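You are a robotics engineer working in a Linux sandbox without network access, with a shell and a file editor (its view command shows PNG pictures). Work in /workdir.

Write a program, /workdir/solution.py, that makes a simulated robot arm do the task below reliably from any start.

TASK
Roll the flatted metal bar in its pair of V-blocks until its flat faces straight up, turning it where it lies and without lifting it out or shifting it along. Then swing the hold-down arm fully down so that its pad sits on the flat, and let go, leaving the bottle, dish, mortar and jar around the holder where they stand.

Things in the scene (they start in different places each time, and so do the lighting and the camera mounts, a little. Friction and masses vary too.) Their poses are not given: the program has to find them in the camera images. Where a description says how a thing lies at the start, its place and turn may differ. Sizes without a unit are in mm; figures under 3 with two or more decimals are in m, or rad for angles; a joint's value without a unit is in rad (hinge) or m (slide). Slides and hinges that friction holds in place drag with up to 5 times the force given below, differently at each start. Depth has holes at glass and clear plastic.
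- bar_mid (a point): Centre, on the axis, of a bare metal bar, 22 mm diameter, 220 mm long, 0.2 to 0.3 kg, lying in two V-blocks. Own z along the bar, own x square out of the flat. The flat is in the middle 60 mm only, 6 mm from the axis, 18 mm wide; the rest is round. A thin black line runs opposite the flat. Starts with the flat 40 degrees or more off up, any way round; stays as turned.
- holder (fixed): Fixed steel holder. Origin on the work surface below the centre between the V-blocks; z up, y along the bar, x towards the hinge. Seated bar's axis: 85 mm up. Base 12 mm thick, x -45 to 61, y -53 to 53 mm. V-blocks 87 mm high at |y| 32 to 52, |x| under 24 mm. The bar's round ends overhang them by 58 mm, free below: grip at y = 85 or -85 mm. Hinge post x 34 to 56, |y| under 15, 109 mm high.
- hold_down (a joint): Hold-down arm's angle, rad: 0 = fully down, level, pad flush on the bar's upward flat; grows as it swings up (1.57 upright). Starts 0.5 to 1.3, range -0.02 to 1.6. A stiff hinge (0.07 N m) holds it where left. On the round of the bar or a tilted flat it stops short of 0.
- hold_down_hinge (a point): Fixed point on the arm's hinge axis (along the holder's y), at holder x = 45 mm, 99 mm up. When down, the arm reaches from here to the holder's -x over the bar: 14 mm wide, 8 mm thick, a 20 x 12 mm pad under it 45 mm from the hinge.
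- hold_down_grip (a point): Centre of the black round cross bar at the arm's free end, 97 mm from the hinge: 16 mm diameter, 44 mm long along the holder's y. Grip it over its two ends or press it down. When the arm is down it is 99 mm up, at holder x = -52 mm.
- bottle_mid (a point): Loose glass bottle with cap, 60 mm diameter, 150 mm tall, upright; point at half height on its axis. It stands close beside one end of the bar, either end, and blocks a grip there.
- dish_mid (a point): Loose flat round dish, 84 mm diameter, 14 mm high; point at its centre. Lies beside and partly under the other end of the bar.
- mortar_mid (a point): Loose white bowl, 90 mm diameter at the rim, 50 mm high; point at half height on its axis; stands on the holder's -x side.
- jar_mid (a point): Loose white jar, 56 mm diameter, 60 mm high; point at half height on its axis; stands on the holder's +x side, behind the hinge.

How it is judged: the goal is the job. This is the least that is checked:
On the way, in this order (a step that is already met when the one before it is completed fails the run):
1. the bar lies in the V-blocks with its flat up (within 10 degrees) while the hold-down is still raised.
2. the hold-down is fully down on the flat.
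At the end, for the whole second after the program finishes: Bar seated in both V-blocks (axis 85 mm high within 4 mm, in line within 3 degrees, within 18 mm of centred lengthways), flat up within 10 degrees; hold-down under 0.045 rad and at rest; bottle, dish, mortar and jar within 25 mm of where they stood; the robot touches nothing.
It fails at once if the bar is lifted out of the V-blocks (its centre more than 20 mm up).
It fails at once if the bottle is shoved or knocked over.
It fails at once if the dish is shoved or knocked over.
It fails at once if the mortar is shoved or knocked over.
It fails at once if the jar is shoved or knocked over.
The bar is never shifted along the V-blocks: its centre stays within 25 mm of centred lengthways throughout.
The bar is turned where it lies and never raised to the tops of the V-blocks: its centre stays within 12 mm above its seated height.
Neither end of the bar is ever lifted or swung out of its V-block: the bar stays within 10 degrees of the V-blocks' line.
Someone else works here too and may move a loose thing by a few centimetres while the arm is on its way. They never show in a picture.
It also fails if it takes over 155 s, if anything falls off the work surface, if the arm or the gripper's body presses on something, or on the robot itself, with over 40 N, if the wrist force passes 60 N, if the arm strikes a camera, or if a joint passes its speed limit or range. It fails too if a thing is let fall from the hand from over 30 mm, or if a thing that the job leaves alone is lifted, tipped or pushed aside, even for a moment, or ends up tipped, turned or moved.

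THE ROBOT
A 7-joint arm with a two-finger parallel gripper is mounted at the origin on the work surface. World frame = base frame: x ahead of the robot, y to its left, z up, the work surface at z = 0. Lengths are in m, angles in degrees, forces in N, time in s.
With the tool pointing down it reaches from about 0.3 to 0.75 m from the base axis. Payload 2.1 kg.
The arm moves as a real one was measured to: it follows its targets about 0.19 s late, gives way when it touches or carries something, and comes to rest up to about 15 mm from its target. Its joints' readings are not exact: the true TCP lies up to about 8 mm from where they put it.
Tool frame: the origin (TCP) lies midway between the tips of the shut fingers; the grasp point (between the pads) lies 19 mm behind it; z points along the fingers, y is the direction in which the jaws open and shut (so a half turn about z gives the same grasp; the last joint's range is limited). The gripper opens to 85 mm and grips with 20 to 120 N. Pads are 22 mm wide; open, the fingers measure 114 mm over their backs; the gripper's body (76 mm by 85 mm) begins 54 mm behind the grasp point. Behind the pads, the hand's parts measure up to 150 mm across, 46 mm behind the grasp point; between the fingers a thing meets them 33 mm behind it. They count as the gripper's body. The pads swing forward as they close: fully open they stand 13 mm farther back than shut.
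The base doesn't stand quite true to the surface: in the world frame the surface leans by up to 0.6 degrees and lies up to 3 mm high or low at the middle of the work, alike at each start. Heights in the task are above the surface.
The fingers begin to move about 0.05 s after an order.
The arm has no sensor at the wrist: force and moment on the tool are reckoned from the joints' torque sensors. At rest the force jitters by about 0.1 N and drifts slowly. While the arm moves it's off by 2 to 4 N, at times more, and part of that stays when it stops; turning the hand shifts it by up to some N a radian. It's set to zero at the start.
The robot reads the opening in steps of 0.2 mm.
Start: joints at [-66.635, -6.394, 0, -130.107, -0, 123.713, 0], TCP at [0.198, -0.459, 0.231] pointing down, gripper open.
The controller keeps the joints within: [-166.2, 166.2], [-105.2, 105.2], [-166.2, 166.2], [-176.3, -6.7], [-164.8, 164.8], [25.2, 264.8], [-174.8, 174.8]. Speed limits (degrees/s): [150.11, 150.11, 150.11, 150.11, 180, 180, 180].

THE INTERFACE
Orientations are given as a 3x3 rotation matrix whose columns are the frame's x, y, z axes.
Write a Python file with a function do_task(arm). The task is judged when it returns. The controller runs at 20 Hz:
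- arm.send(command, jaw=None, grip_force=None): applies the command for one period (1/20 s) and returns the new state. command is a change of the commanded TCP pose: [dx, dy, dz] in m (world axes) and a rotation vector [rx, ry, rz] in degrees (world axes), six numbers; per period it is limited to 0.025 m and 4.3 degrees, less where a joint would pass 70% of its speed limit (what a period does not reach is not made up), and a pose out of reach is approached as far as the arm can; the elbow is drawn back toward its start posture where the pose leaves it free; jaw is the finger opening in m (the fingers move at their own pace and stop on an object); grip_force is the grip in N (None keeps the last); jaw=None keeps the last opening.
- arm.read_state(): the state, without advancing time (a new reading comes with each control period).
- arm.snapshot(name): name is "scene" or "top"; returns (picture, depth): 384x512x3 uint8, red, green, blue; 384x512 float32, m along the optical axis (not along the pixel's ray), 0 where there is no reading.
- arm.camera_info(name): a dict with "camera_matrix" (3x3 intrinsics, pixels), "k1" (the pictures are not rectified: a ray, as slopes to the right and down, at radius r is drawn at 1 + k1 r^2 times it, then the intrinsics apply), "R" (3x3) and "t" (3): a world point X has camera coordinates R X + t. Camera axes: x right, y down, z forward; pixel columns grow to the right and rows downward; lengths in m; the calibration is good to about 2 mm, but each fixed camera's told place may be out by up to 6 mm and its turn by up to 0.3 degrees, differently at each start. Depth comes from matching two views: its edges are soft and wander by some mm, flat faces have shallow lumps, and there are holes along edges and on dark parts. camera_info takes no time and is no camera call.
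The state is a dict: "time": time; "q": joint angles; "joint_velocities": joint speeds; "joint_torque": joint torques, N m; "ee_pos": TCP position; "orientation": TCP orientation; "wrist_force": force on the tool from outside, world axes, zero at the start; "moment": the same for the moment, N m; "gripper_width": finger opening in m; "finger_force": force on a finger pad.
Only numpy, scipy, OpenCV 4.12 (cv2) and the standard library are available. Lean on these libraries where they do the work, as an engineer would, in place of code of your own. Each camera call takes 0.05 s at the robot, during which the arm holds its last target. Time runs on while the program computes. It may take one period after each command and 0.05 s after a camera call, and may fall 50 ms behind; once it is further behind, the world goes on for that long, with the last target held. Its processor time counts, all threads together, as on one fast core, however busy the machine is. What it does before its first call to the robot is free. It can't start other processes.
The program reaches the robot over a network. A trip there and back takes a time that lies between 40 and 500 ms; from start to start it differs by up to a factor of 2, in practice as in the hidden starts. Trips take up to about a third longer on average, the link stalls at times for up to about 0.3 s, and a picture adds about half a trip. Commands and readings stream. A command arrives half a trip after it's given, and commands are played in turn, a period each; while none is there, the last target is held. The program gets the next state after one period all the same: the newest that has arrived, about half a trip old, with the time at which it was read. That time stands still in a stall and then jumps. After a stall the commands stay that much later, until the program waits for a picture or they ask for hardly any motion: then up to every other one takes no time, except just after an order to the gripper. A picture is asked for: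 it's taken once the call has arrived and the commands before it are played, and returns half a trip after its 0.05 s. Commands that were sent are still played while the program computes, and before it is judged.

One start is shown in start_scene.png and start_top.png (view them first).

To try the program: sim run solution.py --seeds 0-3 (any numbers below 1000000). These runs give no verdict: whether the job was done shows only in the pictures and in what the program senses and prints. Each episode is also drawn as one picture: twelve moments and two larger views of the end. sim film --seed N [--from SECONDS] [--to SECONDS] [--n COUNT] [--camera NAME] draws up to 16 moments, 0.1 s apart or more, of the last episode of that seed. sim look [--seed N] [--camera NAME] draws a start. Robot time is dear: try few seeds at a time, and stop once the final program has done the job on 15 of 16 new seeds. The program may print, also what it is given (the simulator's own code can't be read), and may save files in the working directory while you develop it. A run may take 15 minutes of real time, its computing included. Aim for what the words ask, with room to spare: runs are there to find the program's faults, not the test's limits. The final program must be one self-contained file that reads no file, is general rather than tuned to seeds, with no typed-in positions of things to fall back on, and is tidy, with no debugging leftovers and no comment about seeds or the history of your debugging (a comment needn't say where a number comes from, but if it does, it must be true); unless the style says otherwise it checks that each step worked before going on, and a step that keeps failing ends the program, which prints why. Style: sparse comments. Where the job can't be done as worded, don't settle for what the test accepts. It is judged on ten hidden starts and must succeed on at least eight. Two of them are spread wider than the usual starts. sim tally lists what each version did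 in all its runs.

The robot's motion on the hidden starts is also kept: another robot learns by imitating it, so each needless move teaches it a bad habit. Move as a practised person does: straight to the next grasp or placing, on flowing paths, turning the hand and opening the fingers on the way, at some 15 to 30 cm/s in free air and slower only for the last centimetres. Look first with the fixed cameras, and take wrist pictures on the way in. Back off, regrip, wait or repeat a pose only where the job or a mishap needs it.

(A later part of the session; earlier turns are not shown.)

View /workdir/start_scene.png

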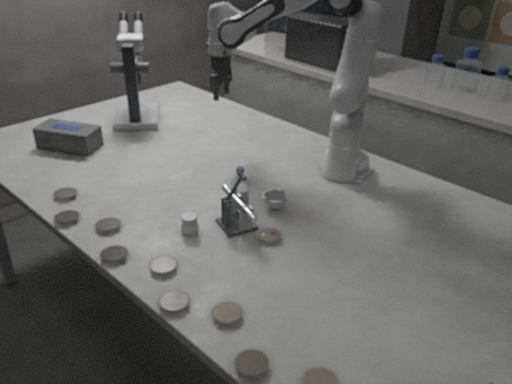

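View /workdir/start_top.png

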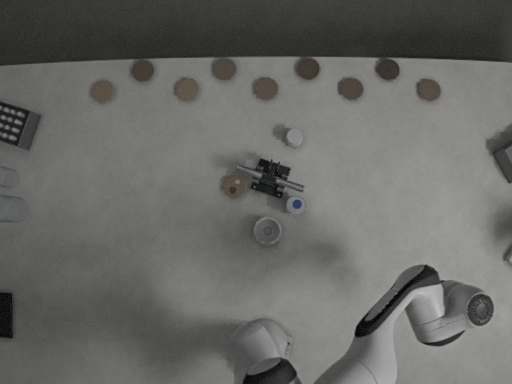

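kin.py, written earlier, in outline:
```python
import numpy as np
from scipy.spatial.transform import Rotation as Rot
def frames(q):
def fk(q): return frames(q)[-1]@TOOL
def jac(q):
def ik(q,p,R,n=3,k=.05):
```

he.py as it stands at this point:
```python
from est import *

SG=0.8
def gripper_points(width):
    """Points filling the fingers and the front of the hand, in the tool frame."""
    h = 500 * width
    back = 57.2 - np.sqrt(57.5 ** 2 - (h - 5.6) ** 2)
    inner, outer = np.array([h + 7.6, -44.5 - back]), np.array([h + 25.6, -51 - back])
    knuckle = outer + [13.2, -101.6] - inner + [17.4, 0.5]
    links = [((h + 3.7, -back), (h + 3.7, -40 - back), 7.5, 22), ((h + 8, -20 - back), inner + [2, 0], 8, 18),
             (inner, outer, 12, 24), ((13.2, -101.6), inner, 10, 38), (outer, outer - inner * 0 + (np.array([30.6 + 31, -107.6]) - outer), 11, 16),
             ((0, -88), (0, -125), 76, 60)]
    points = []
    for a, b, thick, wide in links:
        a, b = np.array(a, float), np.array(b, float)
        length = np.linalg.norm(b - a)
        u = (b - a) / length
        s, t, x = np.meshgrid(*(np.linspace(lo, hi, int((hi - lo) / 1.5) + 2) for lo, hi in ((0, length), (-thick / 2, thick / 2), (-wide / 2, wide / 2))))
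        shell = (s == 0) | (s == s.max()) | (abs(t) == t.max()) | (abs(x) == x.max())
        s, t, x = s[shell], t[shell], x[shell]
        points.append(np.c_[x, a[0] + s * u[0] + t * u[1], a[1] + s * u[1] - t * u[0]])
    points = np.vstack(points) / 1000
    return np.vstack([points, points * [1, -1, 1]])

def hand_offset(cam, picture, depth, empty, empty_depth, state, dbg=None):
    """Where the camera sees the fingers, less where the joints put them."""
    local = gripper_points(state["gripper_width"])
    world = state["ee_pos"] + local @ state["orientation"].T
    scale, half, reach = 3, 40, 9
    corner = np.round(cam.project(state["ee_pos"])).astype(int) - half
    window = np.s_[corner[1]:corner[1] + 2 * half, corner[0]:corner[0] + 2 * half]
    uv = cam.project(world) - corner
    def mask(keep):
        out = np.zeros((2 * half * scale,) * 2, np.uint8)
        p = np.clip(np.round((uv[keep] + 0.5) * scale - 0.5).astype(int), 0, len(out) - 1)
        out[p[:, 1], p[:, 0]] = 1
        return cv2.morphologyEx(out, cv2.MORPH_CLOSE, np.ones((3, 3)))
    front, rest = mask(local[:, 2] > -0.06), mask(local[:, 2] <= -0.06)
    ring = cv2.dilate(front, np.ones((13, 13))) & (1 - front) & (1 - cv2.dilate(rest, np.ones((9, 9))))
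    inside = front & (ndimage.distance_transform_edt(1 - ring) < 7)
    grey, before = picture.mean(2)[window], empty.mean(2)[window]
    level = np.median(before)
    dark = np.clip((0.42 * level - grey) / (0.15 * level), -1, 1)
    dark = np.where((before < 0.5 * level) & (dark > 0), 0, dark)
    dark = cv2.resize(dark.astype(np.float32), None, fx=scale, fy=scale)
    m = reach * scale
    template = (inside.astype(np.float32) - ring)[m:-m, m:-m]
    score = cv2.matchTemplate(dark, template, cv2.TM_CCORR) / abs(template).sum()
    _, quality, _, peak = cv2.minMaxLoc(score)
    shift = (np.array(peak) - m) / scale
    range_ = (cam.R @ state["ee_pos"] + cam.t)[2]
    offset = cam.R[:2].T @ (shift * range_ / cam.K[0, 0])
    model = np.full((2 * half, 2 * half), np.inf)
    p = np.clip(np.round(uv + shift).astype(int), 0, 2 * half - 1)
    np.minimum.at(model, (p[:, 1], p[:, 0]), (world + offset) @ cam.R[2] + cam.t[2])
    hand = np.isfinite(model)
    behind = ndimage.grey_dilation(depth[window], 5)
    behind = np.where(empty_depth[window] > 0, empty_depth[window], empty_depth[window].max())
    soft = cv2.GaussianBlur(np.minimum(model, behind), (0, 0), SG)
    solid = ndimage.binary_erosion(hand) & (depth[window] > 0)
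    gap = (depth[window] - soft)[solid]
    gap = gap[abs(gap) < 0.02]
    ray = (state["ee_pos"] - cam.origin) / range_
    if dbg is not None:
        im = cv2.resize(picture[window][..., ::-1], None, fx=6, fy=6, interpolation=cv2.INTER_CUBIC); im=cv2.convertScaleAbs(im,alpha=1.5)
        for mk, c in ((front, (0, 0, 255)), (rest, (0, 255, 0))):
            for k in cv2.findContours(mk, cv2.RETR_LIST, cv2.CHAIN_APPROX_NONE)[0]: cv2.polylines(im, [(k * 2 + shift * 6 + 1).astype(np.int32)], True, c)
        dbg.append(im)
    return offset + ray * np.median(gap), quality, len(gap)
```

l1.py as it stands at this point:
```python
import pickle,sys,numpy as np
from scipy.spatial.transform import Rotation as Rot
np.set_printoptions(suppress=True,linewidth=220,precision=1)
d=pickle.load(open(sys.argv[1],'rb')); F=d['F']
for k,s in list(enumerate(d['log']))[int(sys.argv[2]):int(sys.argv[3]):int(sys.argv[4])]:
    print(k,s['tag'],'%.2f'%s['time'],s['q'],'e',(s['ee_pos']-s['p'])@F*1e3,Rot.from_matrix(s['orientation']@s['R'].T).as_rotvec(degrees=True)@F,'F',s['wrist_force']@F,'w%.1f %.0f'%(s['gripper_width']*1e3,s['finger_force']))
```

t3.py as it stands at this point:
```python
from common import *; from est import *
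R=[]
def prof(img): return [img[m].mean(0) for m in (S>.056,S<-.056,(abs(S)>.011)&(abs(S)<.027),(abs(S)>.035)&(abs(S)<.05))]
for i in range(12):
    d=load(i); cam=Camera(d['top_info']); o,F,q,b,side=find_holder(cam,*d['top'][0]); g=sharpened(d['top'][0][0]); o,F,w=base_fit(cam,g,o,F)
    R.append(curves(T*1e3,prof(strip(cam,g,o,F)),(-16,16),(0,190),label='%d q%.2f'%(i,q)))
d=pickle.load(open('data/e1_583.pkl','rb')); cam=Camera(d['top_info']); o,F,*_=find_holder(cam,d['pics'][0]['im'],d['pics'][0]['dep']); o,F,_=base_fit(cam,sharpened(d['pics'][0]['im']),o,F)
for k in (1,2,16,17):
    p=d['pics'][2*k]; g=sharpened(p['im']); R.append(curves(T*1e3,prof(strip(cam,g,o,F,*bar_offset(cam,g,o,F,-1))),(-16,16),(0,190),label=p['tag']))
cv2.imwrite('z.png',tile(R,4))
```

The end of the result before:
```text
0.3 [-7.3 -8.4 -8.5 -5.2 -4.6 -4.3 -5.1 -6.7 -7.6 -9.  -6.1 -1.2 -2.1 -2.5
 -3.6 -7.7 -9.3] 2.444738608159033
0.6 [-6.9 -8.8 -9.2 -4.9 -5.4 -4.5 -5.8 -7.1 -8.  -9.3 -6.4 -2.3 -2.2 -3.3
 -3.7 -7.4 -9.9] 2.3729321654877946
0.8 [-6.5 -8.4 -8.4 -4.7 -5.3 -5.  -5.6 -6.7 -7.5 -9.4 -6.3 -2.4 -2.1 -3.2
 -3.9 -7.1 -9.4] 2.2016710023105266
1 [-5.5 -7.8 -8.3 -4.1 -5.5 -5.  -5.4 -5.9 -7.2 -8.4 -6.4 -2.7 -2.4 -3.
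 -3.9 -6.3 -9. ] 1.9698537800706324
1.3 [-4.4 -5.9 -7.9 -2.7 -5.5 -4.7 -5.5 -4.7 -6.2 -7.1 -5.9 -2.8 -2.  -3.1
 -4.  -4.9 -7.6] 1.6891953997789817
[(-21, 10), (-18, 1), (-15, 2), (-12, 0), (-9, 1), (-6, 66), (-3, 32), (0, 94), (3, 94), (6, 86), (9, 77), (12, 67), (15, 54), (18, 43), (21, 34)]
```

```bash
cd /workdir; python3 - <<'E'
s=open('he.py').read()
s=s.replace("    return offset + ray * np.median(gap), quality, len(gap)","    return offset + ray * (rise - offset[2]) / ray[2], quality, (offset + ray * np.median(gap))[2]").replace("state, dbg","state, rise, dbg").replace("SG=0.8","SG=1.2")
open('he.py','w').write(s)
E
cat > exp_body.py <<'E'
import pickle
def grip_pose(o,F,end,beta,roll,back=0):
    b=np.radians(beta); z=np.array([0,-end*np.cos(b),-np.sin(b)]); y=np.array([end,0,0.])
    R=F@Rot.from_euler('y',roll,degrees=True).as_matrix()@np.c_[np.cross(y,z),y,z]
    return o+F@[0,end*.087,BAR_Z]-R[:,2]*back,R
class Arm:
    def __init__(s,arm):
        s.arm=arm; s.st=arm.read_state(); s.cp=s.st['ee_pos'].copy(); s.R=s.st['orientation'].copy(); s.log=[]; s.pics=[]; s.tag=''
        s.p=s.cp-.019*s.R[:,2]; s.off=np.zeros(3); s.trim=np.zeros(3); s.hist=[s.p]; s.gain=0; s.lim=None; s.err=np.zeros(3)
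    def centre(s): return s.st['ee_pos']-.019*s.st['orientation'][:,2]+s.off
    def step(s,p=None,R=None,jaw=None,force=None):
        p=s.p if p is None else p; R=s.R if R is None else R
        cp=p+.019*R[:,2]-s.off+s.trim
        s.st=s.arm.send(np.r_[cp-s.cp,Rot.from_matrix(R@s.R.T).as_rotvec(degrees=True)],jaw,force); s.p,s.R,s.cp=p,R,cp
        s.hist=(s.hist+[p])[-24:]; H=np.array(s.hist); c=s.centre(); D=np.diff(H,axis=0); u=np.clip(((c-H[:-1])*D).sum(1)/((D*D).sum(1)+1e-12),0,1); E=H[:-1]+D*u[:,None]-c
        s.err=E[(E*E).sum(1).argmin()]; s.trim=s.trim+s.gain*.05*s.err
        if s.lim is not None: s.trim=np.clip(s.trim,s.lim-.007,s.lim+.007)
        s.log.append(dict(s.st,p=cp,ref=p,c=c,trim=s.trim,R=R,tag=s.tag,jaw=jaw))
    def run(s,f,T,jaw=None):
        n=int(T*20)
        for i in range(1,n+1):
            u=i/n; s.step(*f(u*u*(3-2*u)),jaw)
    def wait(s,T):
        for _ in range(int(T*20)): s.step()
    def snap(s,*names):
        for n in names:
            im=s.arm.snapshot(n); s.st=s.arm.read_state(); s.pics.append(dict(cam=n,im=im[0],dep=im[1],tag=s.tag,st=s.st,k=len(s.log)))
def do_task(arm):
    A=Arm(arm); cam=Camera(arm.camera_info('top')); A.tag='start'; A.snap('top','scene'); P0=A.pics[0]
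    o,F,q,b,_=find_holder(cam,P0['im'],P0['dep']); o,F,_=base_fit(cam,sharpened(P0['im']),o,F); end=-int(np.sign(b[1])); beta=50
    G=lambda roll,back=0: grip_pose(o,F,end,beta,roll,back)
    hi=40 if o[0]<.6 else 30
    try:
        p0,R0=A.p,A.R; p1,R1=G(hi,.06); R9=grip_pose(o,F,end,90,0)[1]; a=Rot.from_matrix(R9@R0.T).as_rotvec()[2]
        if a<-1.8:a+=2*np.pi
        Rz=Rot.from_rotvec([0,0,a]).as_matrix(); tl=Rot.from_matrix((Rz@R0).T@R1).as_rotvec()
        A.tag='fly'
        c1=p0+UP*.08+(p1-p0)*.3; c2=p1-R1[:,2]*.08+UP*.17
        A.run(lambda u:(p0*(1-u)**3+3*u*(1-u)**2*c1+3*u*u*(1-u)*c2+p1*u**3,Rot.from_rotvec([0,0,a*u]).as_matrix()@R0@Rot.from_rotvec(tl*u*u).as_matrix()),4.5,.05)
        A.tag='hover';A.wait(.4);A.snap('top'); P=A.pics[-1]
        off,ql,zd=hand_offset(cam,P['im'],P['dep'],P0['im'],P0['dep'],P['st'],o[2]); print('off',off@F,ql,zd,end,q); A.off=off; A.trim=off+(A.p-A.centre()); A.gain=.9
        A.tag='in';A.run(lambda u:G(hi,.06*(1-u)),1.2); A.wait(1.2); A.tag='open';A.snap('top')
        r=hi
        for k in range(14):
            A.tag='close';A.gain=0
            for w in np.arange(.042,.016,-.002): A.step(jaw=w,force=60)
            A.step(jaw=0);A.wait(.3); A.tag='held';A.snap('top'); A.lim=A.trim.copy(); A.gain=.7
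            A.tag='roll';A.run(lambda u:(G(r-30*u)[0]-UP*.0015,G(r-30*u)[1]),1.2); r-=30; A.wait(1.); A.tag='rolled';A.snap('top')
            A.gain=0;A.tag='release';A.step(jaw=.046);A.wait(.3);A.lim=None;A.tag='free';A.snap('top','scene');A.gain=.9;A.step(*G(r))
            if r<hi-80:
                A.tag='back';A.run(lambda u:G(r+90*u),2.2); r+=90
            A.wait(1.)
    finally:
        pickle.dump(dict(log=A.log,pics=A.pics,o=o,F=F,end=end,q=q,off=A.off,top_info=arm.camera_info('top'),scene_info=arm.camera_info('scene')),open('/workdir/data/e2_%d.pkl'%int(o[0]*1000),'wb'))
E
cat per.py est.py he.py exp_body.py | grep -v '^from \(per\|est\) ' > exp.py; sim run exp.py --seeds 4-4; ls data/e2*
cat > l1.py <<'E'
import pickle,sys,numpy as np
from scipy.spatial.transform import Rotation as Rot
np.set_printoptions(suppress=True,linewidth=220,precision=1)
d=pickle.load(open(sys.argv[1],'rb')); F=d['F']
for k,s in list(enumerate(d['log']))[int(sys.argv[2]):int(sys.argv[3]):int(sys.argv[4])]:
    print(k,s['tag'],'%.2f'%s['time'],'e',(s['c']-s['ref'])@F*1e3,'trim',s['trim']@F*1e3,Rot.from_matrix(s['orientation']@s['R'].T).as_rotvec(degrees=True)@F,'F',s['wrist_force']@F,'w%.1f %.0f'%(s['gripper_width']*1e3,s['finger_force']))
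E
python3 l1.py data/e2_58*.pkl 90 480 4
```

```text
seed 4: stopped at 120.34 s: the program stopped with an error, or used up its computing time (120.34 s, 0.06 s of it while the program computed)
  peaks (forces smoothed over 0.04 s; joint_speed as a share of its limit): {'wrist_N': 10.52, 'joint_speed': 0.58}
  printed:
    Traceback (most recent call last):
      File "/workdir/exp.py", line 255, in do_task
        pickle.dump(dict(log=A.log,pics=A.pics,o=o,F=F,end=end,q=q,off=A.off,top_info=arm.camera_info('top'),scene_info=arm.camera_info('scene')),open('/workdir/data/e2_%d.pkl'%int(o[0]*1000),'wb'))
        ~~~~~~~~~~~^^^^^^^^^^^^^^^^^^^^^^^^^^^^^^^^^^^^^^^^^^^^^^^^^^^^^^^^^^^^^^^^^^^^^^^^^^^^^^^^^^^^^^^^^^^^^^^^^^^^^^^^^^^^^^^^^^^^^^^^^^^^^^^^^^^^^^^^^^^^^^^^^^^^^^^^^^^^^^^^^^^^^^^^^^^^^^^^^^^
    OSError: [Errno 27] File too large
    off [-0.00816056 -0.00677919 -0.00146836] 0.6239617466926575 -0.0026691339388441246 -1 0.7032130113055992
seed 4 drawn, picture: /workdir/pics/film_15_4.png
1 run
data/e2_583.pkl
Traceback (most recent call last):
  File "/workdir/l1.py", line 4, in <module>
    d=pickle.load(open(sys.argv[1],'rb')); F=d['F']
_pickle.UnpicklingError: pickle data was truncated
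```

```bash
cd /workdir; ls -la data/e2*; cat > salv.py <<'E'
import pickle,numpy as np
from he import *
u=pickle._Unpickler(open('data/e2_583.pkl','rb'))
try: u.load()
except Exception as e: print(repr(e))
v=[x for x in u.memo.values() if isinstance(x,dict)]
log=[x for x in v if 'trim' in x]; pics=[x for x in v if 'dep' in x and 'k' in x]; print(len(log),len(pics))
g=pickle.load(open('data/e1_583.pkl','rb')); cam=Camera(g['top_info']); P0=pics[0]
o,F,q,b,_=find_holder(cam,P0['im'],P0['dep']); o,F,_=base_fit(cam,sharpened(P0['im']),o,F)
pickle.dump(dict(log=log,pics=pics,o=o,F=F,q=q,end=-1,top_info=g['top_info'],scene_info=g['scene_info']),open('data/s2_583.pkl','wb'))
E
python3 salv.py;python3 l1.py data/s2_583.pkl 90 480 4
```

```text
-rw-r--r-- 1 agent agent 67108864 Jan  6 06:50 data/e2_583.pkl
EOFError()
1610 47
90 hover 5.70 e [ -1.5 -13.7  34.5] trim [0. 0. 0.] [-5.9 -6.1  5.8] F [1.3 2.7 2.2] w49.9 0
94 hover 5.90 e [-2.4 -7.9 15.7] trim [0. 0. 0.] [-3.9 -3.7  3.6] F [0.3 2.4 2.8] w49.9 0
98 in 6.92 e [-11.7  -9.4  -6. ] trim [4.3 2.8 5.1] [-1.1 -0.8  0.8] F [2.  0.7 2.3] w49.9 0
102 in 7.12 e [ -8.6 -13.6  -2.3] trim [6.2 4.7 5.9] [-1.1 -0.8  0.8] F [2.  0.7 2.3] w49.9 0
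106 in 7.33 e [ -2.5 -21.4   4.9] trim [8.  6.8 6.6] [-1.1 -0.8  0.8] F [2.1 0.8 2.3] w49.9 0
110 in 7.53 e [ 11.9 -24.6  18.9] trim [9.3 8.2 7. ] [-1.  -0.9  0.5] F [0.3 1.  0.4] w49.9 0
114 in 7.72 e [ 20.9 -25.6  27.5] trim [9.5 8.1 6.8] [-0.8 -0.7  0.7] F [1.1 1.  0.3] w49.9 0
118 in 7.92 e [ 23.4 -23.5  27.8] trim [9.3 7.5 6.3] [-0.6 -0.3  1.1] F [1.8 2.8 1.4] w49.9 0
122 in 8.12 e [ 21.4 -15.   20.2] trim [8.6 6.6 5.9] [-0.5 -0.2  1.1] F [1.7 2.  1.1] w49.9 0
126 in 8.32 e [17.  -5.1  9.5] trim [7.2 5.5 5.9] [-0.4  0.2  1. ] F [0.9 3.1 2.3] w49.9 0
130 in 8.53 e [12.5  1.7  0.8] trim [5.5 4.5 6.2] [-0.3  0.5  0.8] F [1.5 2.9 1.1] w49.9 0
134 in 8.72 e [10.3  3.1 -1.5] trim [3.8 3.7 6.7] [-0.4  0.7  0.7] F [2.6 1.8 1.4] w49.9 0
138 in 8.93 e [ 9.5  3.4 -0.5] trim [2.2 2.8 7.1] [-0.5  0.6  0.7] F [2.7 1.1 1.2] w49.9 0
142 in 9.11 e [8.3 3.3 0.2] trim [0.8 2.  7.3] [-0.6  0.6  0.7] F [3.1 1.6 1.1] w49.9 0
146 close 9.97 e [ 2.3 -0.1  1.6] trim [-0.2  1.6  7.3] [-0.9  1.   0.4] F [3.7 2.4 1.5] w49.9 0
150 close 10.19 e [ 2.  -0.   1.6] trim [-0.2  1.6  7.3] [-0.9  1.   0.4] F [3.3 2.4 1.4] w49.9 0
154 close 10.38 e [ 2.  -0.   1.6] trim [-0.2  1.6  7.3] [-0.9  1.   0.4] F [3.2 2.3 1.5] w49.9 0
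158 close 10.59 e [ 1.8 -0.   1.5] trim [-0.2  1.6  7.3] [-0.9  1.   0.4] F [3.  2.3 1.7] w36.1 0
162 close 10.78 e [ 1.7 -0.1  1.5] trim [-0.2  1.6  7.3] [-0.9  1.   0.4] F [3.  2.3 1.5] w28.2 0
166 roll 11.66 e [ 1.  -0.2  3.9] trim [-0.2  1.6  7.2] [-0.8  1.   0.5] F [2.7 2.6 1.6] w20.3 58
170 roll 11.85 e [ 1.  -0.2  3.9] trim [-0.4  1.6  6.9] [-0.9  4.3  0.5] F [2.7 2.5 1.6] w20.3 58
174 roll 12.05 e [ 1.  -0.2  3.9] trim [-0.5  1.7  6.5] [-0.9 10.4  0.5] F [2.8 2.5 1.6] w20.3 58
178 roll 12.26 e [ 1.4 -0.2  3.5] trim [-0.7  1.7  6.2] [-0.8 17.3  0.5] F [2.1 2.9 3.3] w20.3 59
182 roll 12.46 e [ 1.9 -0.2  3.2] trim [-0.9  1.7  6. ] [-0.5 21.6  0.8] F [-0.8  2.8  4.5] w20.3 58
186 roll 12.65 e [2.  0.1 3.3] trim [-1.2  1.7  5.7] [-0.3 21.2  1.1] F [-3.2  2.9  5.2] w20.3 59
190 roll 12.86 e [1.9 0.7 3.5] trim [-1.5  1.6  5.3] [-0.  15.2  1.2] F [-3.7  0.9  3.9] w20.3 59
194 roll 13.06 e [1.5 1.3 3.7] trim [-1.7  1.5  4.8] [0.1 8.4 1. ] F [-3.7  1.5  3.4] w20.3 59
198 roll 13.24 e [1.1 1.6 3.9] trim [-1.9  1.3  4.3] [-0.   3.9  0.7] F [-1.8  2.6  3.8] w20.3 59
202 roll 13.46 e [0.8 1.6 4. ] trim [-2.   1.1  3.7] [-0.2  1.6  0.5] F [0.3 3.8 2.7] w20.3 59
206 roll 13.63 e [0.8 1.6 4. ] trim [-2.1  0.8  3.2] [-0.2  1.2  0.5] F [0.2 3.2 3.2] w20.3 59
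210 release 14.52 e [0.7 1.6 3.9] trim [-2.2  0.7  2.8] [0.  1.1 0.3] F [0.2 3.5 3.9] w20.3 59
214 release 14.71 e [0.7 1.6 3.9] trim [-2.2  0.7  2.8] [0.  1.1 0.3] F [0.3 3.5 3.8] w20.3 59
218 free 16.22 e [-1.9 -0.1 -1.3] trim [-2.   0.7  2.8] [-0.2  1.3  0.2] F [1.2 2.9 0.9] w46.0 0
222 free 16.41 e [-1.9 -0.1 -1.3] trim [-1.7  0.7  2.8] [-0.2  1.3  0.2] F [1.1 2.9 1. ] w46.0 0
226 free 16.62 e [-1.9 -0.1 -1.3] trim [-1.4  0.7  2.8] [-0.2  1.3  0.2] F [1.1 2.8 0.9] w46.0 0
230 free 16.82 e [-1.8 -0.  -1.2] trim [-1.   0.7  2.8] [-0.1  1.3  0.1] F [1.1 2.7 0.9] w46.0 0
234 free 17.02 e [-1.7 -0.3 -1.2] trim [-0.7  0.8  2.8] [-0.1  1.2  0.1] F [0.8 2.6 0.8] w46.0 0
238 close 17.21 e [-1.6 -0.5 -1.4] trim [-0.5  0.8  2.8] [-0.1  1.2  0. ] F [0.4 2.5 1. ] w46.0 0
242 close 17.41 e [-1.7 -0.4 -1.7] trim [-0.5  0.8  2.8] [-0.1  1.2  0. ] F [0.5 2.6 1. ] w46.0 0
246 close 17.61 e [-1.7 -0.3 -1.9] trim [-0.5  0.8  2.8] [-0.1  1.3  0. ] F [0.6 2.9 1.2] w46.0 0
250 close 17.82 e [-1.7 -0.3 -2.1] trim [-0.5  0.8  2.8] [-0.2  1.3  0. ] F [0.8 3.1 1.1] w36.1 0
254 close 18.02 e [-1.8 -0.2 -2.3] trim [-0.5  0.8  2.8] [-0.2  1.3  0. ] F [0.7 3.  1.1] w28.2 0
258 roll 18.87 e [-1.1 -0.4 -0.6] trim [-0.5  0.9  2.8] [-0.2  1.1  0.2] F [0.4 2.1 1.5] w20.7 58
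262 roll 19.07 e [-1.1 -0.4 -0.6] trim [-0.3  0.9  2.9] [-0.2  4.3  0.2] F [0.4 2.1 1.5] w20.7 58
266 roll 19.27 e [-1.1 -0.4 -0.6] trim [-0.1  1.   2.9] [-0.3 10.4  0.2] F [0.4 2.1 1.4] w20.7 58
270 roll 19.48 e [-0.8 -0.2 -0.6] trim [0. 1. 3.] [-0.1 17.5  0.4] F [-0.3  2.   1.4] w20.7 58
274 roll 19.68 e [ 0.2  0.3 -1.4] trim [0.  1.  3.2] [ 0.2 21.6  0.8] F [-3.7  2.4  3.1] w20.7 59
278 roll 19.87 e [ 0.6  1.2 -1.4] trim [-0.1  0.9  3.4] [ 0.3 21.3  1. ] F [-5.9  0.8  3.1] w20.7 59
282 roll 20.07 e [ 0.8  2.9 -1.4] trim [-0.2  0.6  3.6] [ 0.6 15.   0.9] F [-4.8  0.3  1.2] w20.7 59
286 roll 20.27 e [ 0.9  3.6 -1.4] trim [-0.3  0.1  3.8] [0.8 8.  0.6] F [-4.   1.6  0.6] w20.7 59
290 roll 20.47 e [ 1.   3.7 -1.3] trim [-0.4 -0.4  4. ] [0.7 3.2 0.4] F [-1.7  3.6 -0.3] w20.7 58
294 roll 20.68 e [ 1.1  3.3 -1.2] trim [-0.6 -0.9  4.2] [0.6 1.4 0.5] F [-1.4  3.2 -1.4] w20.7 58
298 roll 20.88 e [ 1.1  3.3 -1.1] trim [-0.7 -1.4  4.3] [0.6 1.1 0.5] F [-1.2  3.  -1.7] w20.7 58
302 release 21.73 e [ 1.   0.5 -1.1] trim [-0.8 -1.7  4.4] [0.2 0.9 0.3] F [-2.3  4.3 -0.5] w20.7 58
306 release 21.94 e [ 1.   0.4 -1.1] trim [-0.8 -1.7  4.4] [0.2 0.9 0.3] F [-2.4  4.4 -0.3] w20.7 58
310 free 23.44 e [ 1.5 -2.6 -3.1] trim [-1.  -1.5  4.6] [ 0.   0.9 -0.1] F [-1.4  4.4 -1. ] w46.0 0
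314 free 23.65 e [ 1.5 -2.6 -3.1] trim [-1.2 -1.   4.9] [ 0.   0.9 -0.1] F [-1.5  4.4 -1. ] w46.0 0
318 free 23.85 e [ 1.5 -2.6 -3.1] trim [-1.5 -0.5  5.2] [ 0.   0.9 -0.1] F [-1.4  4.5 -1.1] w46.0 0
322 free 24.05 e [ 2.  -3.  -2.3] trim [-1.8 -0.   5.4] [-0.1  0.8 -0.2] F [-2.   4.1 -1.2] w46.0 0
326 free 24.24 e [ 2.3 -2.6 -1.8] trim [-2.2  0.5  5.5] [-0.2  0.8 -0.2] F [-2.1  3.5 -1.2] w46.0 0
330 close 24.44 e [ 2.4 -2.2 -1.7] trim [-2.5  0.8  5.5] [-0.3  0.8 -0.3] F [-2.2  3.4 -1.4] w46.0 0
334 close 24.64 e [ 2.4 -1.9 -1.7] trim [-2.5  0.8  5.5] [-0.3  0.8 -0.3] F [-1.9  3.4 -1.4] w46.0 0
338 close 24.85 e [ 2.1 -1.5 -1.7] trim [-2.5  0.8  5.5] [-0.4  0.8 -0.4] F [-1.7  3.3 -1.6] w46.0 0
342 close 25.03 e [ 1.8 -1.2 -1.8] trim [-2.5  0.8  5.5] [-0.5  0.8 -0.4] F [-1.9  3.2 -1.5] w36.8 0
346 close 25.24 e [ 1.7 -1.2 -1.9] trim [-2.5  0.8  5.5] [-0.5  0.8 -0.4] F [-1.7  3.2 -1.5] w28.4 0
350 roll 26.10 e [ 0.7 -1.2 -0.4] trim [-2.6  0.9  5.5] [-0.6  0.9 -0.2] F [-0.8  3.4 -1.6] w20.7 58
354 roll 26.30 e [ 0.7 -1.2 -0.4] trim [-2.7  1.   5.6] [-0.6  4.1 -0.2] F [-0.6  3.5 -1.6] w20.7 58
358 roll 26.51 e [ 0.7 -1.2 -0.4] trim [-2.8  1.2  5.6] [-0.6 10.3 -0.3] F [-0.7  3.4 -1.7] w20.7 58
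362 roll 26.70 e [ 0.8 -1.  -0.4] trim [-2.9  1.4  5.7] [-0.4 17.2 -0.2] F [-1.6  2.8 -1.8] w20.7 58
366 roll 26.91 e [ 1.   0.8 -0.8] trim [-3.   1.3  5.8] [ 0.3 21.   0.1] F [-2.5  3.1 -1.7] w20.7 58
370 roll 27.11 e [ 1.   1.6 -0.9] trim [-3.1  1.2  5.9] [ 0.6 20.   0.2] F [-1.3  2.5 -1.7] w20.7 58
374 roll 27.32 e [ 0.9  2.  -0.8] trim [-3.3  0.9  6. ] [ 0.3 13.9 -0.1] F [-1.3  2.8  0.7] w20.7 58
378 roll 27.51 e [ 0.7  2.4 -0.2] trim [-3.4  0.6  6.1] [-0.1  7.8 -0.2] F [ 0.3  2.  -2.6] w20.7 58
382 roll 27.72 e [-0.   2.1  0.8] trim [-3.4  0.3  6. ] [-0.2  3.  -0.1] F [ 2.2  2.8 -4.4] w20.7 58
386 roll 27.92 e [-0.2 -0.6  1. ] trim [-3.4  0.2  5.9] [-0.4  1.4 -0.1] F [ 1.1  3.6 -4.2] w20.7 58
390 roll 28.12 e [-0.1 -1.8  0.8] trim [-3.4  0.4  5.8] [-0.3  1.2 -0.1] F [ 0.8  2.8 -3.7] w20.7 58
394 release 28.98 e [ 0.4 -1.8  0.3] trim [-3.4  0.6  5.7] [-0.3  1.   0. ] F [ 0.6  1.9 -2.8] w20.7 58
398 release 29.18 e [ 0.4 -1.8  0.3] trim [-3.4  0.6  5.7] [-0.3  0.9  0. ] F [ 0.7  2.1 -2.8] w20.7 58
402 back 30.68 e [-1.6 -1.3 -3.5] trim [-3.2  0.7  5.9] [-0.5  1.   0.2] F [-0.5  1.3 -4.2] w46.0 0
406 back 30.89 e [-1.6 -1.3 -3.5] trim [-2.9  0.9  6.2] [-0.5 -2.1  0.2] F [-0.6  1.3 -4.3] w46.0 0
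410 back 31.09 e [-1.6 -1.3 -3.5] trim [-2.6  1.2  6.6] [-0.5 -8.6  0.2] F [-0.6  1.2 -4.3] w46.0 0
414 back 31.28 e [-1.4 -1.5 -3.1] trim [-2.4  1.4  6.9] [ -0.5 -17.8   0.3] F [-0.5  1.3 -4.7] w46.0 0
418 back 31.49 e [-3.1 -0.1 -2.1] trim [-2.   1.6  7. ] [  0.2 -26.8  -0.1] F [-0.7  0.8 -4.6] w46.0 0
422 back 31.68 e [-6.5  0.9 -1.4] trim [-1.   1.5  7.1] [  0.6 -32.8   0.3] F [ 0.5  1.3 -4.4] w46.0 0
426 back 31.89 e [-6.8  2.4  2.1] trim [0.2 1.2 7. ] [  1.  -35.8   0.7] F [ 0.1  1.2 -3.8] w46.0 0
430 back 32.09 e [-6.4  1.6  6.5] trim [1.3 0.9 6.2] [  0.3 -36.9   0.7] F [-2.4  0.6 -3.5] w46.0 0
434 back 32.27 e [-7.4  3.6 13.2] trim [2.6 0.4 4.2] [  0.3 -37.2   0.5] F [-1.4  1.8 -4. ] w46.0 0
438 back 32.48 e [-8.8  4.2 16.4] trim [ 4.1 -0.4  1.4] [  0.6 -32.2   0.1] F [-0.6  2.4 -2.6] w46.0 0
442 back 32.69 e [-8.4  3.8 15.6] trim [ 5.7 -1.1 -1.5] [  0.7 -25.2  -0.3] F [-0.5  2.4  0.5] w46.0 0
446 back 32.89 e [-7.   4.4 12. ] trim [ 7.  -1.8 -4. ] [  0.5 -16.1  -0.4] F [-0.9  1.4  1.7] w46.0 0
450 back 33.09 e [-5.   4.2  5.8] trim [ 8.1 -2.7 -5.5] [ 0.2 -8.  -0.4] F [-0.5  1.4  1.8] w46.0 0
454 back 33.29 e [-1.8  2.  -1. ] trim [ 8.7 -3.2 -5.8] [ 0.1 -2.9 -0.4] F [0.3 2.7 1.7] w46.0 0
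458 back 33.49 e [ 2.4  0.4 -6.7] trim [ 8.5 -3.3 -4.9] [ 0.  -1.2 -0.4] F [0.4 3.7 1.2] w46.0 0
462 back 33.68 e [ 5.  -0.8 -8.4] trim [ 7.8 -3.3 -3.5] [-0.  -1.  -0.4] F [0.7 2.7 1.3] w46.0 0
466 close 33.88 e [ 6.4 -1.6 -8.2] trim [ 7.  -3.1 -2.3] [-0.  -1.  -0.4] F [0.7 2.8 1.5] w46.0 0
470 close 34.08 e [ 6.6 -1.9 -7.4] trim [ 7.  -3.1 -2.3] [-0.  -0.9 -0.3] F [0.8 3.  1.1] w46.0 0
474 close 34.28 e [ 6.4 -1.9 -6.2] trim [ 7.  -3.1 -2.3] [ 0.  -0.8 -0.3] F [1.  2.9 0.9] w46.0 0
478 close 34.48 e [ 5.5 -1.9 -4.8] trim [ 7.  -3.1 -2.3] [ 0.2 -0.7 -0.1] F [-1.3  1.9  2.2] w36.4 1
```

```bash
cd /workdir; cat > dyn.py <<'E'
import pickle,sys,glob
from kin import *
from scipy.optimize import least_squares
from scipy.signal import savgol_filter
np.set_printoptions(suppress=True,linewidth=200,precision=3)
segs=[]
for f in sys.argv[1:]:
    d=pickle.load(open(f,'rb')) if f.endswith('pkl') else __import__('common').rd(f); L=d['log']; cuts=sorted({p['k'] for p in d['pics']}|{len(L)})
    for a,b in zip(cuts,cuts[1:]):
        l=L[a:b]; n=next((i for i,s in enumerate(l) if s['gripper_width']<.038 and s['gripper_width']>.01),len(l))
        l=l[:n]
        if n<50: continue
        t=np.array([s['time'] for s in l]); keep=np.r_[True,np.diff(t)>1e-3]; tt=np.arange(t[0],t[-1],.05)
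        q=np.radians([s['q'] for s in l]); from scipy.interpolate import CubicSpline as CS
        q=CS(t[keep],q[keep])(tt); qd=savgol_filter(q,7,2,1,.05,axis=0); qdd=savgol_filter(q,9,2,2,.05,axis=0)
        if abs(qd).max()<.1: continue
        TJ=[jac(x) for x in q]; tc=np.median(t-.05*np.arange(n))+.05*np.arange(n)
        segs.append(dict(tt=tt,tc=tc,q=q,qd=qd,qdd=qdd,T=np.array([x[0] for x in TJ]),J=np.array([x[1] for x in TJ]),P=np.array([s['p'] for s in l]),R=Rot.from_matrix([s['R'] for s in l])))
print(len(segs),sum(len(s['tt']) for s in segs), np.abs(fk(np.radians(L[50]['q']))[:3,3]-L[50]['ee_pos']))
from scipy.spatial.transform import Slerp
KQ=np.array([40,30,50,25,35,25,10.]);KX=np.array([400,400,400,15,15,15.]);DQ=np.array([4,6,5,5,3,2,1.]);DX=np.array([37,37,37,2,2,2.])
def flange(s):
    J=s['J'].copy(); r=-.174*s['T'][:,:3,2]; J[:,:3]+=np.cross(J[:,3:],r[:,:,None],axis=1); return J
def res(p,mode,show=False):
    out=[]
    for i,s in enumerate(segs):
        tq=np.clip(s['tt']-p[i],s['tc'][0],s['tc'][-1]); v=p[len(segs):]
        e=np.c_[np.array([np.interp(tq,s['tc'],s['P'][:,j]) for j in range(3)]).T-s['T'][:,:3,3],(Slerp(s['tc'],s['R'])(tq)*Rot.from_matrix(s['T'][:,:3,:3]).inv()).as_rotvec()]
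        J=s['J']; sg=np.tanh(s['qd']/.02)
        if mode=='none': m=0
        elif mode=='joint': m=np.einsum('nij,nj->ni',J,v[:7]*s['qd']+v[7:14]*.01*sg+v[14:21]*.01+v[21:28]*.01*s['qdd'])
        else:
            Jf=flange(s); K=np.einsum('nki,k,nkj->nij',Jf,KX*np.repeat(v[14:16],3),Jf)+np.diag(KQ); D=np.einsum('nki,k,nkj->nij',Jf,DX*np.repeat(v[16:18],3),Jf)+np.diag(DQ*v[:7])
            tau=np.einsum('nij,nj->ni',D,s['qd'])+v[7:14]*sg+Jf[:,2]*v[18]+np.einsum('nki,nkj,nj->ni',Jf[:,:3],Jf[:,:3],s['qdd'])*v[19]
            m=np.einsum('nij,nj->ni',J,np.linalg.solve(K,tau[...,None])[...,0])
        r=((e-m)*[1e3,1e3,1e3,200,200,200])[abs(s['qd']).max(1)>.04]; out.append(r)
        if show: print('  ',r.std(0).round(1),r.mean(0).round(1),abs(r).max(0).round(1))
    return np.vstack(out).ravel()
n=len(segs)
for mode,v0 in (('none',[]),('joint',[.15]*7+[.3]*7+[0]*14),('hyb',[1]*7+[.3]*7+[1]*4+[0,1])):
    f=least_squares(res,np.r_[[.5]*n,v0],args=(mode,),loss='soft_l1',f_scale=2); print(mode,f.cost,f.x); res(f.x,mode,True)
E
python3 dyn.py data/e1_583.pkl data/s2_583.pkl
```

```text
5 545 [0. 0. 0.]
none 10281.772368277205 [0.717 0.697 0.634 0.618 0.626]
   [8.5 4.3 3.6 2.4 2.1 2.6] [ 2.5 -2.1  1.8  1.5 -2.2 -1.1] [16.3  9.8  7.4  7.9  5.9  6.5]
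   [9.1 6.7 3.5 3.8 2.6 4. ] [ 0.8 -3.   1.5  3.4  1.4 -2.3] [17.7 13.9  6.7  8.8  6.3  8.3]
   [2.4 2.6 5.7 1.5 2.3 1.5] [ 3.5 -3.4  0.7 -0.2  1.6 -0. ] [7.5 7.8 9.3 3.4 4.5 3.3]
   [2.4 2.6 5.7 1.5 2.5 1.5] [ 3.5 -3.4  0.7 -0.2  1.4 -0. ] [7.6 7.9 9.3 3.4 4.5 3.2]
   [2.4 2.5 5.7 1.5 2.3 1.5] [ 3.5 -3.5  0.7 -0.2  1.6 -0. ] [7.6 7.8 9.3 3.4 4.5 3.3]
joint 4846.866238233326 [ 0.567  0.578  0.534  0.517  0.526 -0.02   0.174  0.043  0.158  0.109  0.078  0.107  0.491  0.385  0.116  0.143  1.76   1.652  2.295 -1.608 -0.144  1.997  0.315  0.27  -0.109 -1.092  0.539  0.677
 -1.374 -1.095 -0.504 -1.215 -0.332]
   [6.1 3.5 2.8 2.3 1.2 3.3] [ 2.6  0.3  0.8  0.2 -0.1  1.2] [16.2  8.3  6.5  6.8  2.8  6.1]
   [5.3 3.  3.  2.  2.5 5.2] [2.1 0.2 2.1 0.2 1.8 2.3] [16.4  7.   9.4  4.4  6.7  9.8]
   [1.6 1.4 1.8 1.1 1.3 1.2] [-0.   0.2 -0.6  0.5  0.9 -0.2] [5.4 4.7 5.5 2.5 2.8 4.4]
   [1.5 1.3 1.8 1.1 1.3 1.2] [-0.   0.2 -0.5  0.5  0.8 -0.2] [5.2 4.4 5.3 2.4 2.9 4.3]
   [1.5 1.4 1.8 1.1 1.3 1.2] [ 0.1  0.2 -0.6  0.5  0.9 -0.2] [4.8 4.7 5.4 2.5 2.7 4.4]
hyb 5006.384562721836 [  0.569   0.586   0.512   0.495   0.504 -10.596   1.356  -0.369   0.976   1.314   0.192   0.565   3.673   1.639   0.751   0.95    0.987   0.682   0.404   1.835   2.255   1.729   2.631   2.958
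   9.46 ]
   [5.3 3.5 4.5 2.3 1.3 2.6] [ 1.1  1.2 -1.8  0.5 -0.8  0.4] [12.9 10.5 11.1  6.6  3.2  5.2]
   [4.9 2.9 3.7 3.  2.1 3.9] [-1.2  1.4 -2.4  0.4  0.9  1. ] [10.   7.9  8.8  6.8  6.2  7.2]
   [2.1 1.6 1.1 1.5 1.1 1.6] [ 0.9 -0.6  0.7  0.1  0.2 -0.7] [6.  4.6 3.1 4.8 3.7 5. ]
   [2.  1.6 1.2 1.5 1.3 1.5] [ 0.9 -0.6  0.8  0.1  0.2 -0.7] [5.8 4.6 4.1 4.5 4.6 4.9]
   [2.1 1.6 1.2 1.5 1.1 1.5] [ 0.9 -0.6  0.7  0.1  0.2 -0.7] [6.  4.6 3.4 4.8 3.8 5. ]
```

```bash
cd /workdir; cat >> common.py <<'E'
import zlib
def rd(f): return pickle.loads(zlib.decompress(open(f,'rb').read()))
E
python3 - <<'E'
s=open('/workdir/exp_body.py').read(); s=s[:s.index('def do_task')]
s+='''
import zlib
def do_task(arm):
    A=Arm(arm); A.pics=[dict(k=0)]
    def G(x,y,yaw,end,beta,roll): return grip_pose(np.array([x,y,.19]),Rot.from_euler('z',yaw,degrees=True).as_matrix(),end,beta,roll)
    def go(p1,R1,T):
        p0,R0=A.p,A.R; rv=Rot.from_matrix(R1@R0.T).as_rotvec(); A.run(lambda u:(p0+(p1-p0)*u,Rot.from_rotvec(rv*u).as_matrix()@R0),T,.05); A.wait(.9); A.pics.append(dict(k=len(A.log)))
    for c in [(.5,-.08,-15,-1,50),(.56,.1,10,-1,60),None,(.46,.08,-10,1,50),(.58,-.08,10,1,55)]:
        if c is None:
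            go(*G(.5,0,0,-1,90,0),2.5); go(*G(.5,0,100,-1,90,0),2.5); continue
        go(*G(*c,0),3.5); r=0
        for r1,T in ((-50,1.6),(40,2.4),(-50,4),(40,4),(0,1.5)):
            A.run(lambda u:G(*c,r+(r1-r)*u),T); r=r1; A.wait(.9); A.pics.append(dict(k=len(A.log)))
        p,R=A.p,A.R
        go(p+[0,0,.08],R,1.); go(p,R,1.)
    open('/workdir/data/id.z','wb').write(zlib.compress(pickle.dumps(dict(log=A.log,pics=A.pics))))
'''
open('/workdir/id_body.py','w').write(s)
s=open('/workdir/dyn.py').read()
s=s.replace("n<50","n<30").replace("        r=((e-m)*[1e3,1e3,1e3,200,200,200])[abs(s['qd']).max(1)>.04]; out.append(r)","""        W=np.array([1e3,1e3,1e3,200,200,200]); r=(e-m)*W; V=np.einsum('nij,nj->ni',J,s['qd'])*W
        r=r-V*((r*V).sum(1)/((V*V).sum(1)+30**2))[:,None]; r=r[abs(s['qd']).max(1)>.04]; out.append(r)""").replace("s['tt']-p[i]","s['tt']-p[0]").replace("v=p[len(segs):]","v=p[1:]").replace("[.5]*n","[.4]").replace("if show: print('  ',r.std(0).round(1),r.mean(0).round(1),abs(r).max(0).round(1))","if show: print(' %.0f/%.1f'%(np.linalg.norm(r[:,:3],axis=1).max(),np.sqrt((r[:,:3]**2).sum(1).mean())),end='')").replace("print(mode,f.cost","print('\\n',mode,f.cost")
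open('/workdir/dyn.py','w').write(s)
E
cat per.py id_body.py > id.py; sim run id.py --seeds 5-5; python3 dyn.py data/id.z
```

```text
seed 5: ran (113.17 s, 0.06 s of it while the program computed)
  peaks (forces smoothed over 0.04 s; joint_speed as a share of its limit): {'wrist_N': 0.62, 'joint_speed': 0.44}
seed 5 drawn, picture: /workdir/pics/film_16_5.png
1 run
34 2214 [0. 0. 0.]

 none 30558.22184802289 [0.865]
 7/6.0 10/7.4 11/8.4 10/7.2 8/6.8 13/7.9 4/3.5 5/3.4 9/7.2 13/8.9 15/10.2 15/9.5 10/7.9 21/12.5 4/3.9 6/4.9 6/5.4 9/6.8 9/7.6 9/6.5 11/8.7 11/7.7 8/6.5 14/10.1 5/2.3 5/2.6 6/5.5 13/9.6 14/10.4 12/8.6 10/8.0 15/9.1 5/3.1 4/2.6
 joint 12885.577287994267 [ 0.812  0.006  0.078  0.029  0.08   0.021  0.014  0.025  0.291  0.661  0.054  0.572  1.137  1.093  1.184  0.524 -0.708 -0.419 -0.094 -0.054 -0.081 -0.135 -0.46   0.234  0.206 -0.391 -0.703 -0.495
 -0.493]
 5/3.5 6/4.2 6/3.4 6/3.4 4/2.8 6/3.5 4/3.3 6/5.1 6/4.0 7/4.8 7/3.8 7/3.9 4/2.7 8/5.0 6/4.7 7/5.8 4/2.8 7/4.2 8/5.3 5/3.7 4/2.8 6/3.7 4/2.4 7/4.7 5/3.4 6/4.4 4/3.1 7/4.8 8/4.5 8/4.2 5/3.1 9/4.5 5/3.7 6/4.7
 hyb 6651.298208932074 [ 0.714 -0.193  1.116  1.905  0.973  0.388  0.256  0.572  1.293  1.489  0.307  1.049  1.238  0.808  0.651  1.628  2.12   0.949  1.42   2.537  4.788]
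 4/1.8 3/1.7 3/2.2 3/1.8 3/1.5 3/2.3 3/2.3 3/1.7 2/1.4 4/2.6 5/3.7 3/2.2 4/1.9 6/3.4 4/3.5 6/2.8 2/1.3 5/2.5 5/1.8 4/2.9 4/2.6 4/2.5 2/1.5 5/2.8 3/1.8 3/1.3 4/1.7 6/3.5 8/4.8 5/2.9 4/2.9 6/3.6 4/2.1 3/1.7
```

```bash
cd /workdir; python3 - <<'E'
s=open('dyn.py').read(); s=s[:s.index('def flange')]
s+='''
keys=['tt','q','qd','qdd','T','J']
cat={k:np.concatenate([s[k] for s in segs]) for k in keys}
def errs(dl):
    o=[]
    for s in segs:
        tq=np.clip(s['tt']-dl,s['tc'][0],s['tc'][-1])
        o.append(np.c_[np.array([np.interp(tq,s['tc'],s['P'][:,j]) for j in range(3)]).T-s['T'][:,:3,3],(Slerp(s['tc'],s['R'])(tq)*Rot.from_matrix(s['T'][:,:3,:3]).inv()).as_rotvec()])
    return np.vstack(o)
import functools; errs=functools.lru_cache(8)(errs)
J=cat['J'];qd=cat['qd'];mv=abs(qd).max(1)>.04; W=np.array([1e3,1e3,1e3,200,200,200]); V=np.einsum('nij,nj->ni',J,qd)*W
def model(P):
    Jf=J.copy(); r=-P['arm'][0]*cat['T'][:,:3,2]; Jf[:,:3]+=np.cross(J[:,3:],r[:,:,None],axis=1)
    K=np.einsum('nki,k,nkj->nij',Jf,np.repeat(P['kx'],3),Jf)+np.diag(P['kq']); D=np.einsum('nki,k,nkj->nij',Jf,np.repeat(P['dx'],3),Jf)+np.diag(P['dq'])
    tau=np.einsum('nij,nj->ni',D,qd)+P['f']*np.tanh(qd/P['v0'])+Jf[:,2]*P['g'][0]+J[:,2]*P['g'][1]+P['b']+np.einsum('nki,nkj,nj->ni',Jf[:,:3],Jf[:,:3],cat['qdd'])*P['m']+P['I']*cat['qdd']
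    return np.einsum('nij,nj->ni',J,np.linalg.solve(K,tau[...,None])[...,0])
def res(P):
    r=(errs(float(P['d'][0]))-model(P))*W
    return (r-V*((r*V).sum(1)/((V*V).sum(1)+30**2))[:,None])[mv]
base=dict(d=[.6],arm=[.174],kx=[750,15],kq=KQ,dx=[37,2],dq=DQ,f=[.8]*7,v0=[.02],g=[0,0],b=[0]*7,m=[0],I=[0]*7)
for free,kx in [('d f',750),('d f',400),('d f dq g',750),('d f dq g',400),('d f dq g kx dx arm v0',750),('d f dq g kx dx arm v0 m I',750),('d f dq g kx dx arm v0 m I b',750),('d f dq g kx dx arm v0 m I b kq',750)]:
    free=free.split(); P={k:np.array(v,float) for k,v in base.items()}; P['kx'][0]=kx
    def put(x):
        i=0
        for k in free: n=len(P[k]); P[k]=x[i:i+n]; i+=n
        return P
    f=least_squares(lambda x:res(put(x)).ravel(),np.concatenate([P[k] for k in free]),loss='soft_l1',f_scale=2,x_scale='jac',max_nfev=40); r=res(put(f.x))
    print(round(f.cost),r.std(0).round(2),kx,{k:P[k].round(3).tolist() for k in free})
'''
open('dyn2.py','w').write(s)
E
python3 dyn2.py data/id.z; echo; python3 dyn2.py data/id.z data/e1_583.pkl data/s2_583.pkl
```

```text
34 2214 [0. 0. 0.]
14716 [2.35 1.64 2.03 1.35 1.33 1.2 ] 750 {'d': [0.698], 'f': [1.584, 2.17, 1.0, 1.889, 0.79, 0.231, 0.415]}
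12160 [1.59 1.4  1.59 1.16 1.23 0.94] 400 {'d': [0.715], 'f': [0.853, 1.306, 0.693, 0.97, 0.97, 0.625, 0.416]}
7340 [1.55 1.46 1.39 1.18 1.16 0.98] 750 {'d': [0.726], 'f': [0.641, 1.535, -0.057, 1.183, 0.826, 0.621, 0.411], 'dq': [7.11, 5.409, 4.501, 5.886, 0.971, -0.532, 0.111], 'g': [1.758, 1.011]}
6903 [1.44 1.37 1.4  1.13 1.14 0.86] 400 {'d': [0.71], 'f': [0.832, 1.134, 0.231, 0.874, 0.898, 0.653, 0.395], 'dq': [2.94, 6.71, 8.748, 5.697, 3.376, 2.096, 1.126], 'g': [0.759, 0.867]}
6129 [1.34 1.33 1.37 1.04 1.08 0.78] 750 {'d': [0.707], 'f': [0.945, 1.218, 0.259, 0.92, 0.936, 0.619, 0.447], 'dq': [2.901, 7.393, 7.309, 5.608, 2.356, 1.217, 0.997], 'g': [1.398, 0.908], 'kx': [596.057, 22.698], 'dx': [38.585, 2.24], 'arm': [0.168], 'v0': [0.001]}
5059 [1.23 1.14 0.99 0.94 0.98 0.74] 750 {'d': [0.699], 'f': [0.891, 1.082, 0.318, 0.964, 0.782, 0.497, 0.336], 'dq': [1.721, 7.773, 5.963, 5.32, 2.944, 1.93, 1.115], 'g': [0.648, 1.249], 'kx': [519.406, 13.718], 'dx': [40.267, 1.33], 'arm': [0.188], 'v0': [0.001], 'm': [-0.693], 'I': [-1.11, 0.757, 0.312, -0.397, -0.52, -0.277, -0.162]}
4252 [1.24 1.1  0.94 1.   0.95 0.74] 750 {'d': [0.692], 'f': [0.724, 0.919, 0.319, 0.944, 0.713, 0.466, 0.284], 'dq': [3.168, 8.094, 9.286, 5.333, 3.496, 2.364, 1.272], 'g': [0.482, 0.728], 'kx': [448.011, 9.794], 'dx': [36.795, 0.94], 'arm': [0.193], 'v0': [0.001], 'm': [0.039], 'I': [-0.852, 0.87, 0.17, -0.279, -0.435, -0.245, -0.123], 'b': [0.514, -0.396, -0.048, 0.077, 0.009, -0.02, -0.036]}
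4204 [1.23 1.1  0.92 0.99 0.96 0.73] 750 {'d': [0.696], 'f': [23.36, 0.011, 0.002, 0.01, 0.009, 0.005, 0.002], 'dq': [165.082, 0.098, 0.054, 0.051, 0.044, 0.025, 0.009], 'g': [0.004, 0.01], 'kx': [5.247, 0.103], 'dx': [0.427, 0.01], 'arm': [0.193], 'v0': [0.001], 'm': [0.002], 'I': [-23.939, 0.01, 0.001, -0.003, -0.005, -0.003, -0.001], 'b': [11.53, -0.005, 0.001, 0.001, 0.0, -0.0, -0.0], 'kq': [2048.1, 0.389, 0.448, 0.235, 0.458, 0.288, 0.078]}

40 2807 [0. 0. 0.]
19344 [2.39 1.7  2.45 1.37 1.39 1.23] 750 {'d': [0.674], 'f': [1.584, 2.145, 1.242, 1.919, 0.833, 0.22, 0.41]}
15965 [1.76 1.44 1.82 1.29 1.3  0.94] 400 {'d': [0.685], 'f': [0.993, 1.291, 1.017, 0.999, 1.045, 0.644, 0.448]}
10547 [1.8  1.44 1.8  1.23 1.24 0.96] 750 {'d': [0.695], 'f': [0.745, 1.523, -0.083, 1.269, 0.87, 0.632, 0.42], 'dq': [6.903, 6.24, 11.521, 5.393, 1.151, -0.443, 0.17], 'g': [1.972, 0.834]}
9832 [1.63 1.37 1.71 1.22 1.22 0.87] 400 {'d': [0.679], 'f': [0.871, 1.123, 0.126, 0.922, 0.931, 0.676, 0.401], 'dq': [4.119, 7.17, 14.015, 5.4, 3.561, 2.136, 1.205], 'g': [0.633, 0.971]}
8699 [1.52 1.35 1.65 1.11 1.18 0.77] 750 {'d': [0.679], 'f': [1.06, 1.316, 0.226, 1.008, 1.067, 0.664, 0.512], 'dq': [2.879, 8.513, 12.573, 5.021, 2.377, 1.234, 1.122], 'g': [1.744, 0.854], 'kx': [676.582, 27.296], 'dx': [45.568, 2.495], 'arm': [0.173], 'v0': [0.001]}
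7458 [1.39 1.23 1.31 0.98 1.14 0.77] 750 {'d': [0.671], 'f': [0.979, 1.173, 0.382, 0.983, 0.861, 0.525, 0.393], 'dq': [0.422, 8.524, 5.907, 5.061, 2.905, 1.979, 1.117], 'g': [0.904, 1.236], 'kx': [591.712, 17.661], 'dx': [49.175, 1.741], 'arm': [0.191], 'v0': [0.001], 'm': [0.478], 'I': [-0.653, 0.743, -2.324, -0.463, -0.509, -0.247, -0.178]}
6630 [1.37 1.24 1.25 1.04 1.14 0.77] 750 {'d': [0.663], 'f': [0.84, 1.027, 0.38, 0.995, 0.773, 0.479, 0.333], 'dq': [1.335, 8.945, 7.98, 5.249, 3.507, 2.445, 1.292], 'g': [1.378, 0.586], 'kx': [531.354, 12.696], 'dx': [48.406, 1.301], 'arm': [0.199], 'v0': [0.001], 'm': [1.535], 'I': [-0.519, 0.832, -2.051, -0.349, -0.429, -0.212, -0.133], 'b': [0.333, -0.167, 0.18, -0.152, -0.01, -0.044, -0.04]}
6545 [1.38 1.22 1.24 1.04 1.14 0.75] 750 {'d': [0.667], 'f': [16.245, 29.139, 14.489, 22.721, 21.295, 11.524, 5.933], 'dq': [17.456, 273.153, 341.355, 103.312, 105.106, 57.35, 20.471], 'g': [25.507, 20.391], 'kx': [12724.971, 253.024], 'dx': [1129.832, 27.01], 'arm': [0.193], 'v0': [0.001], 'm': [31.464], 'I': [-8.299, 21.136, -86.408, -7.859, -12.837, -5.426, -2.584], 'b': [7.074, -6.451, 4.255, -3.21, -0.358, -0.896, -0.718], 'kq': [765.572, 1074.089, 2212.028, 477.575, 1074.188, 636.764, 169.224]}
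```

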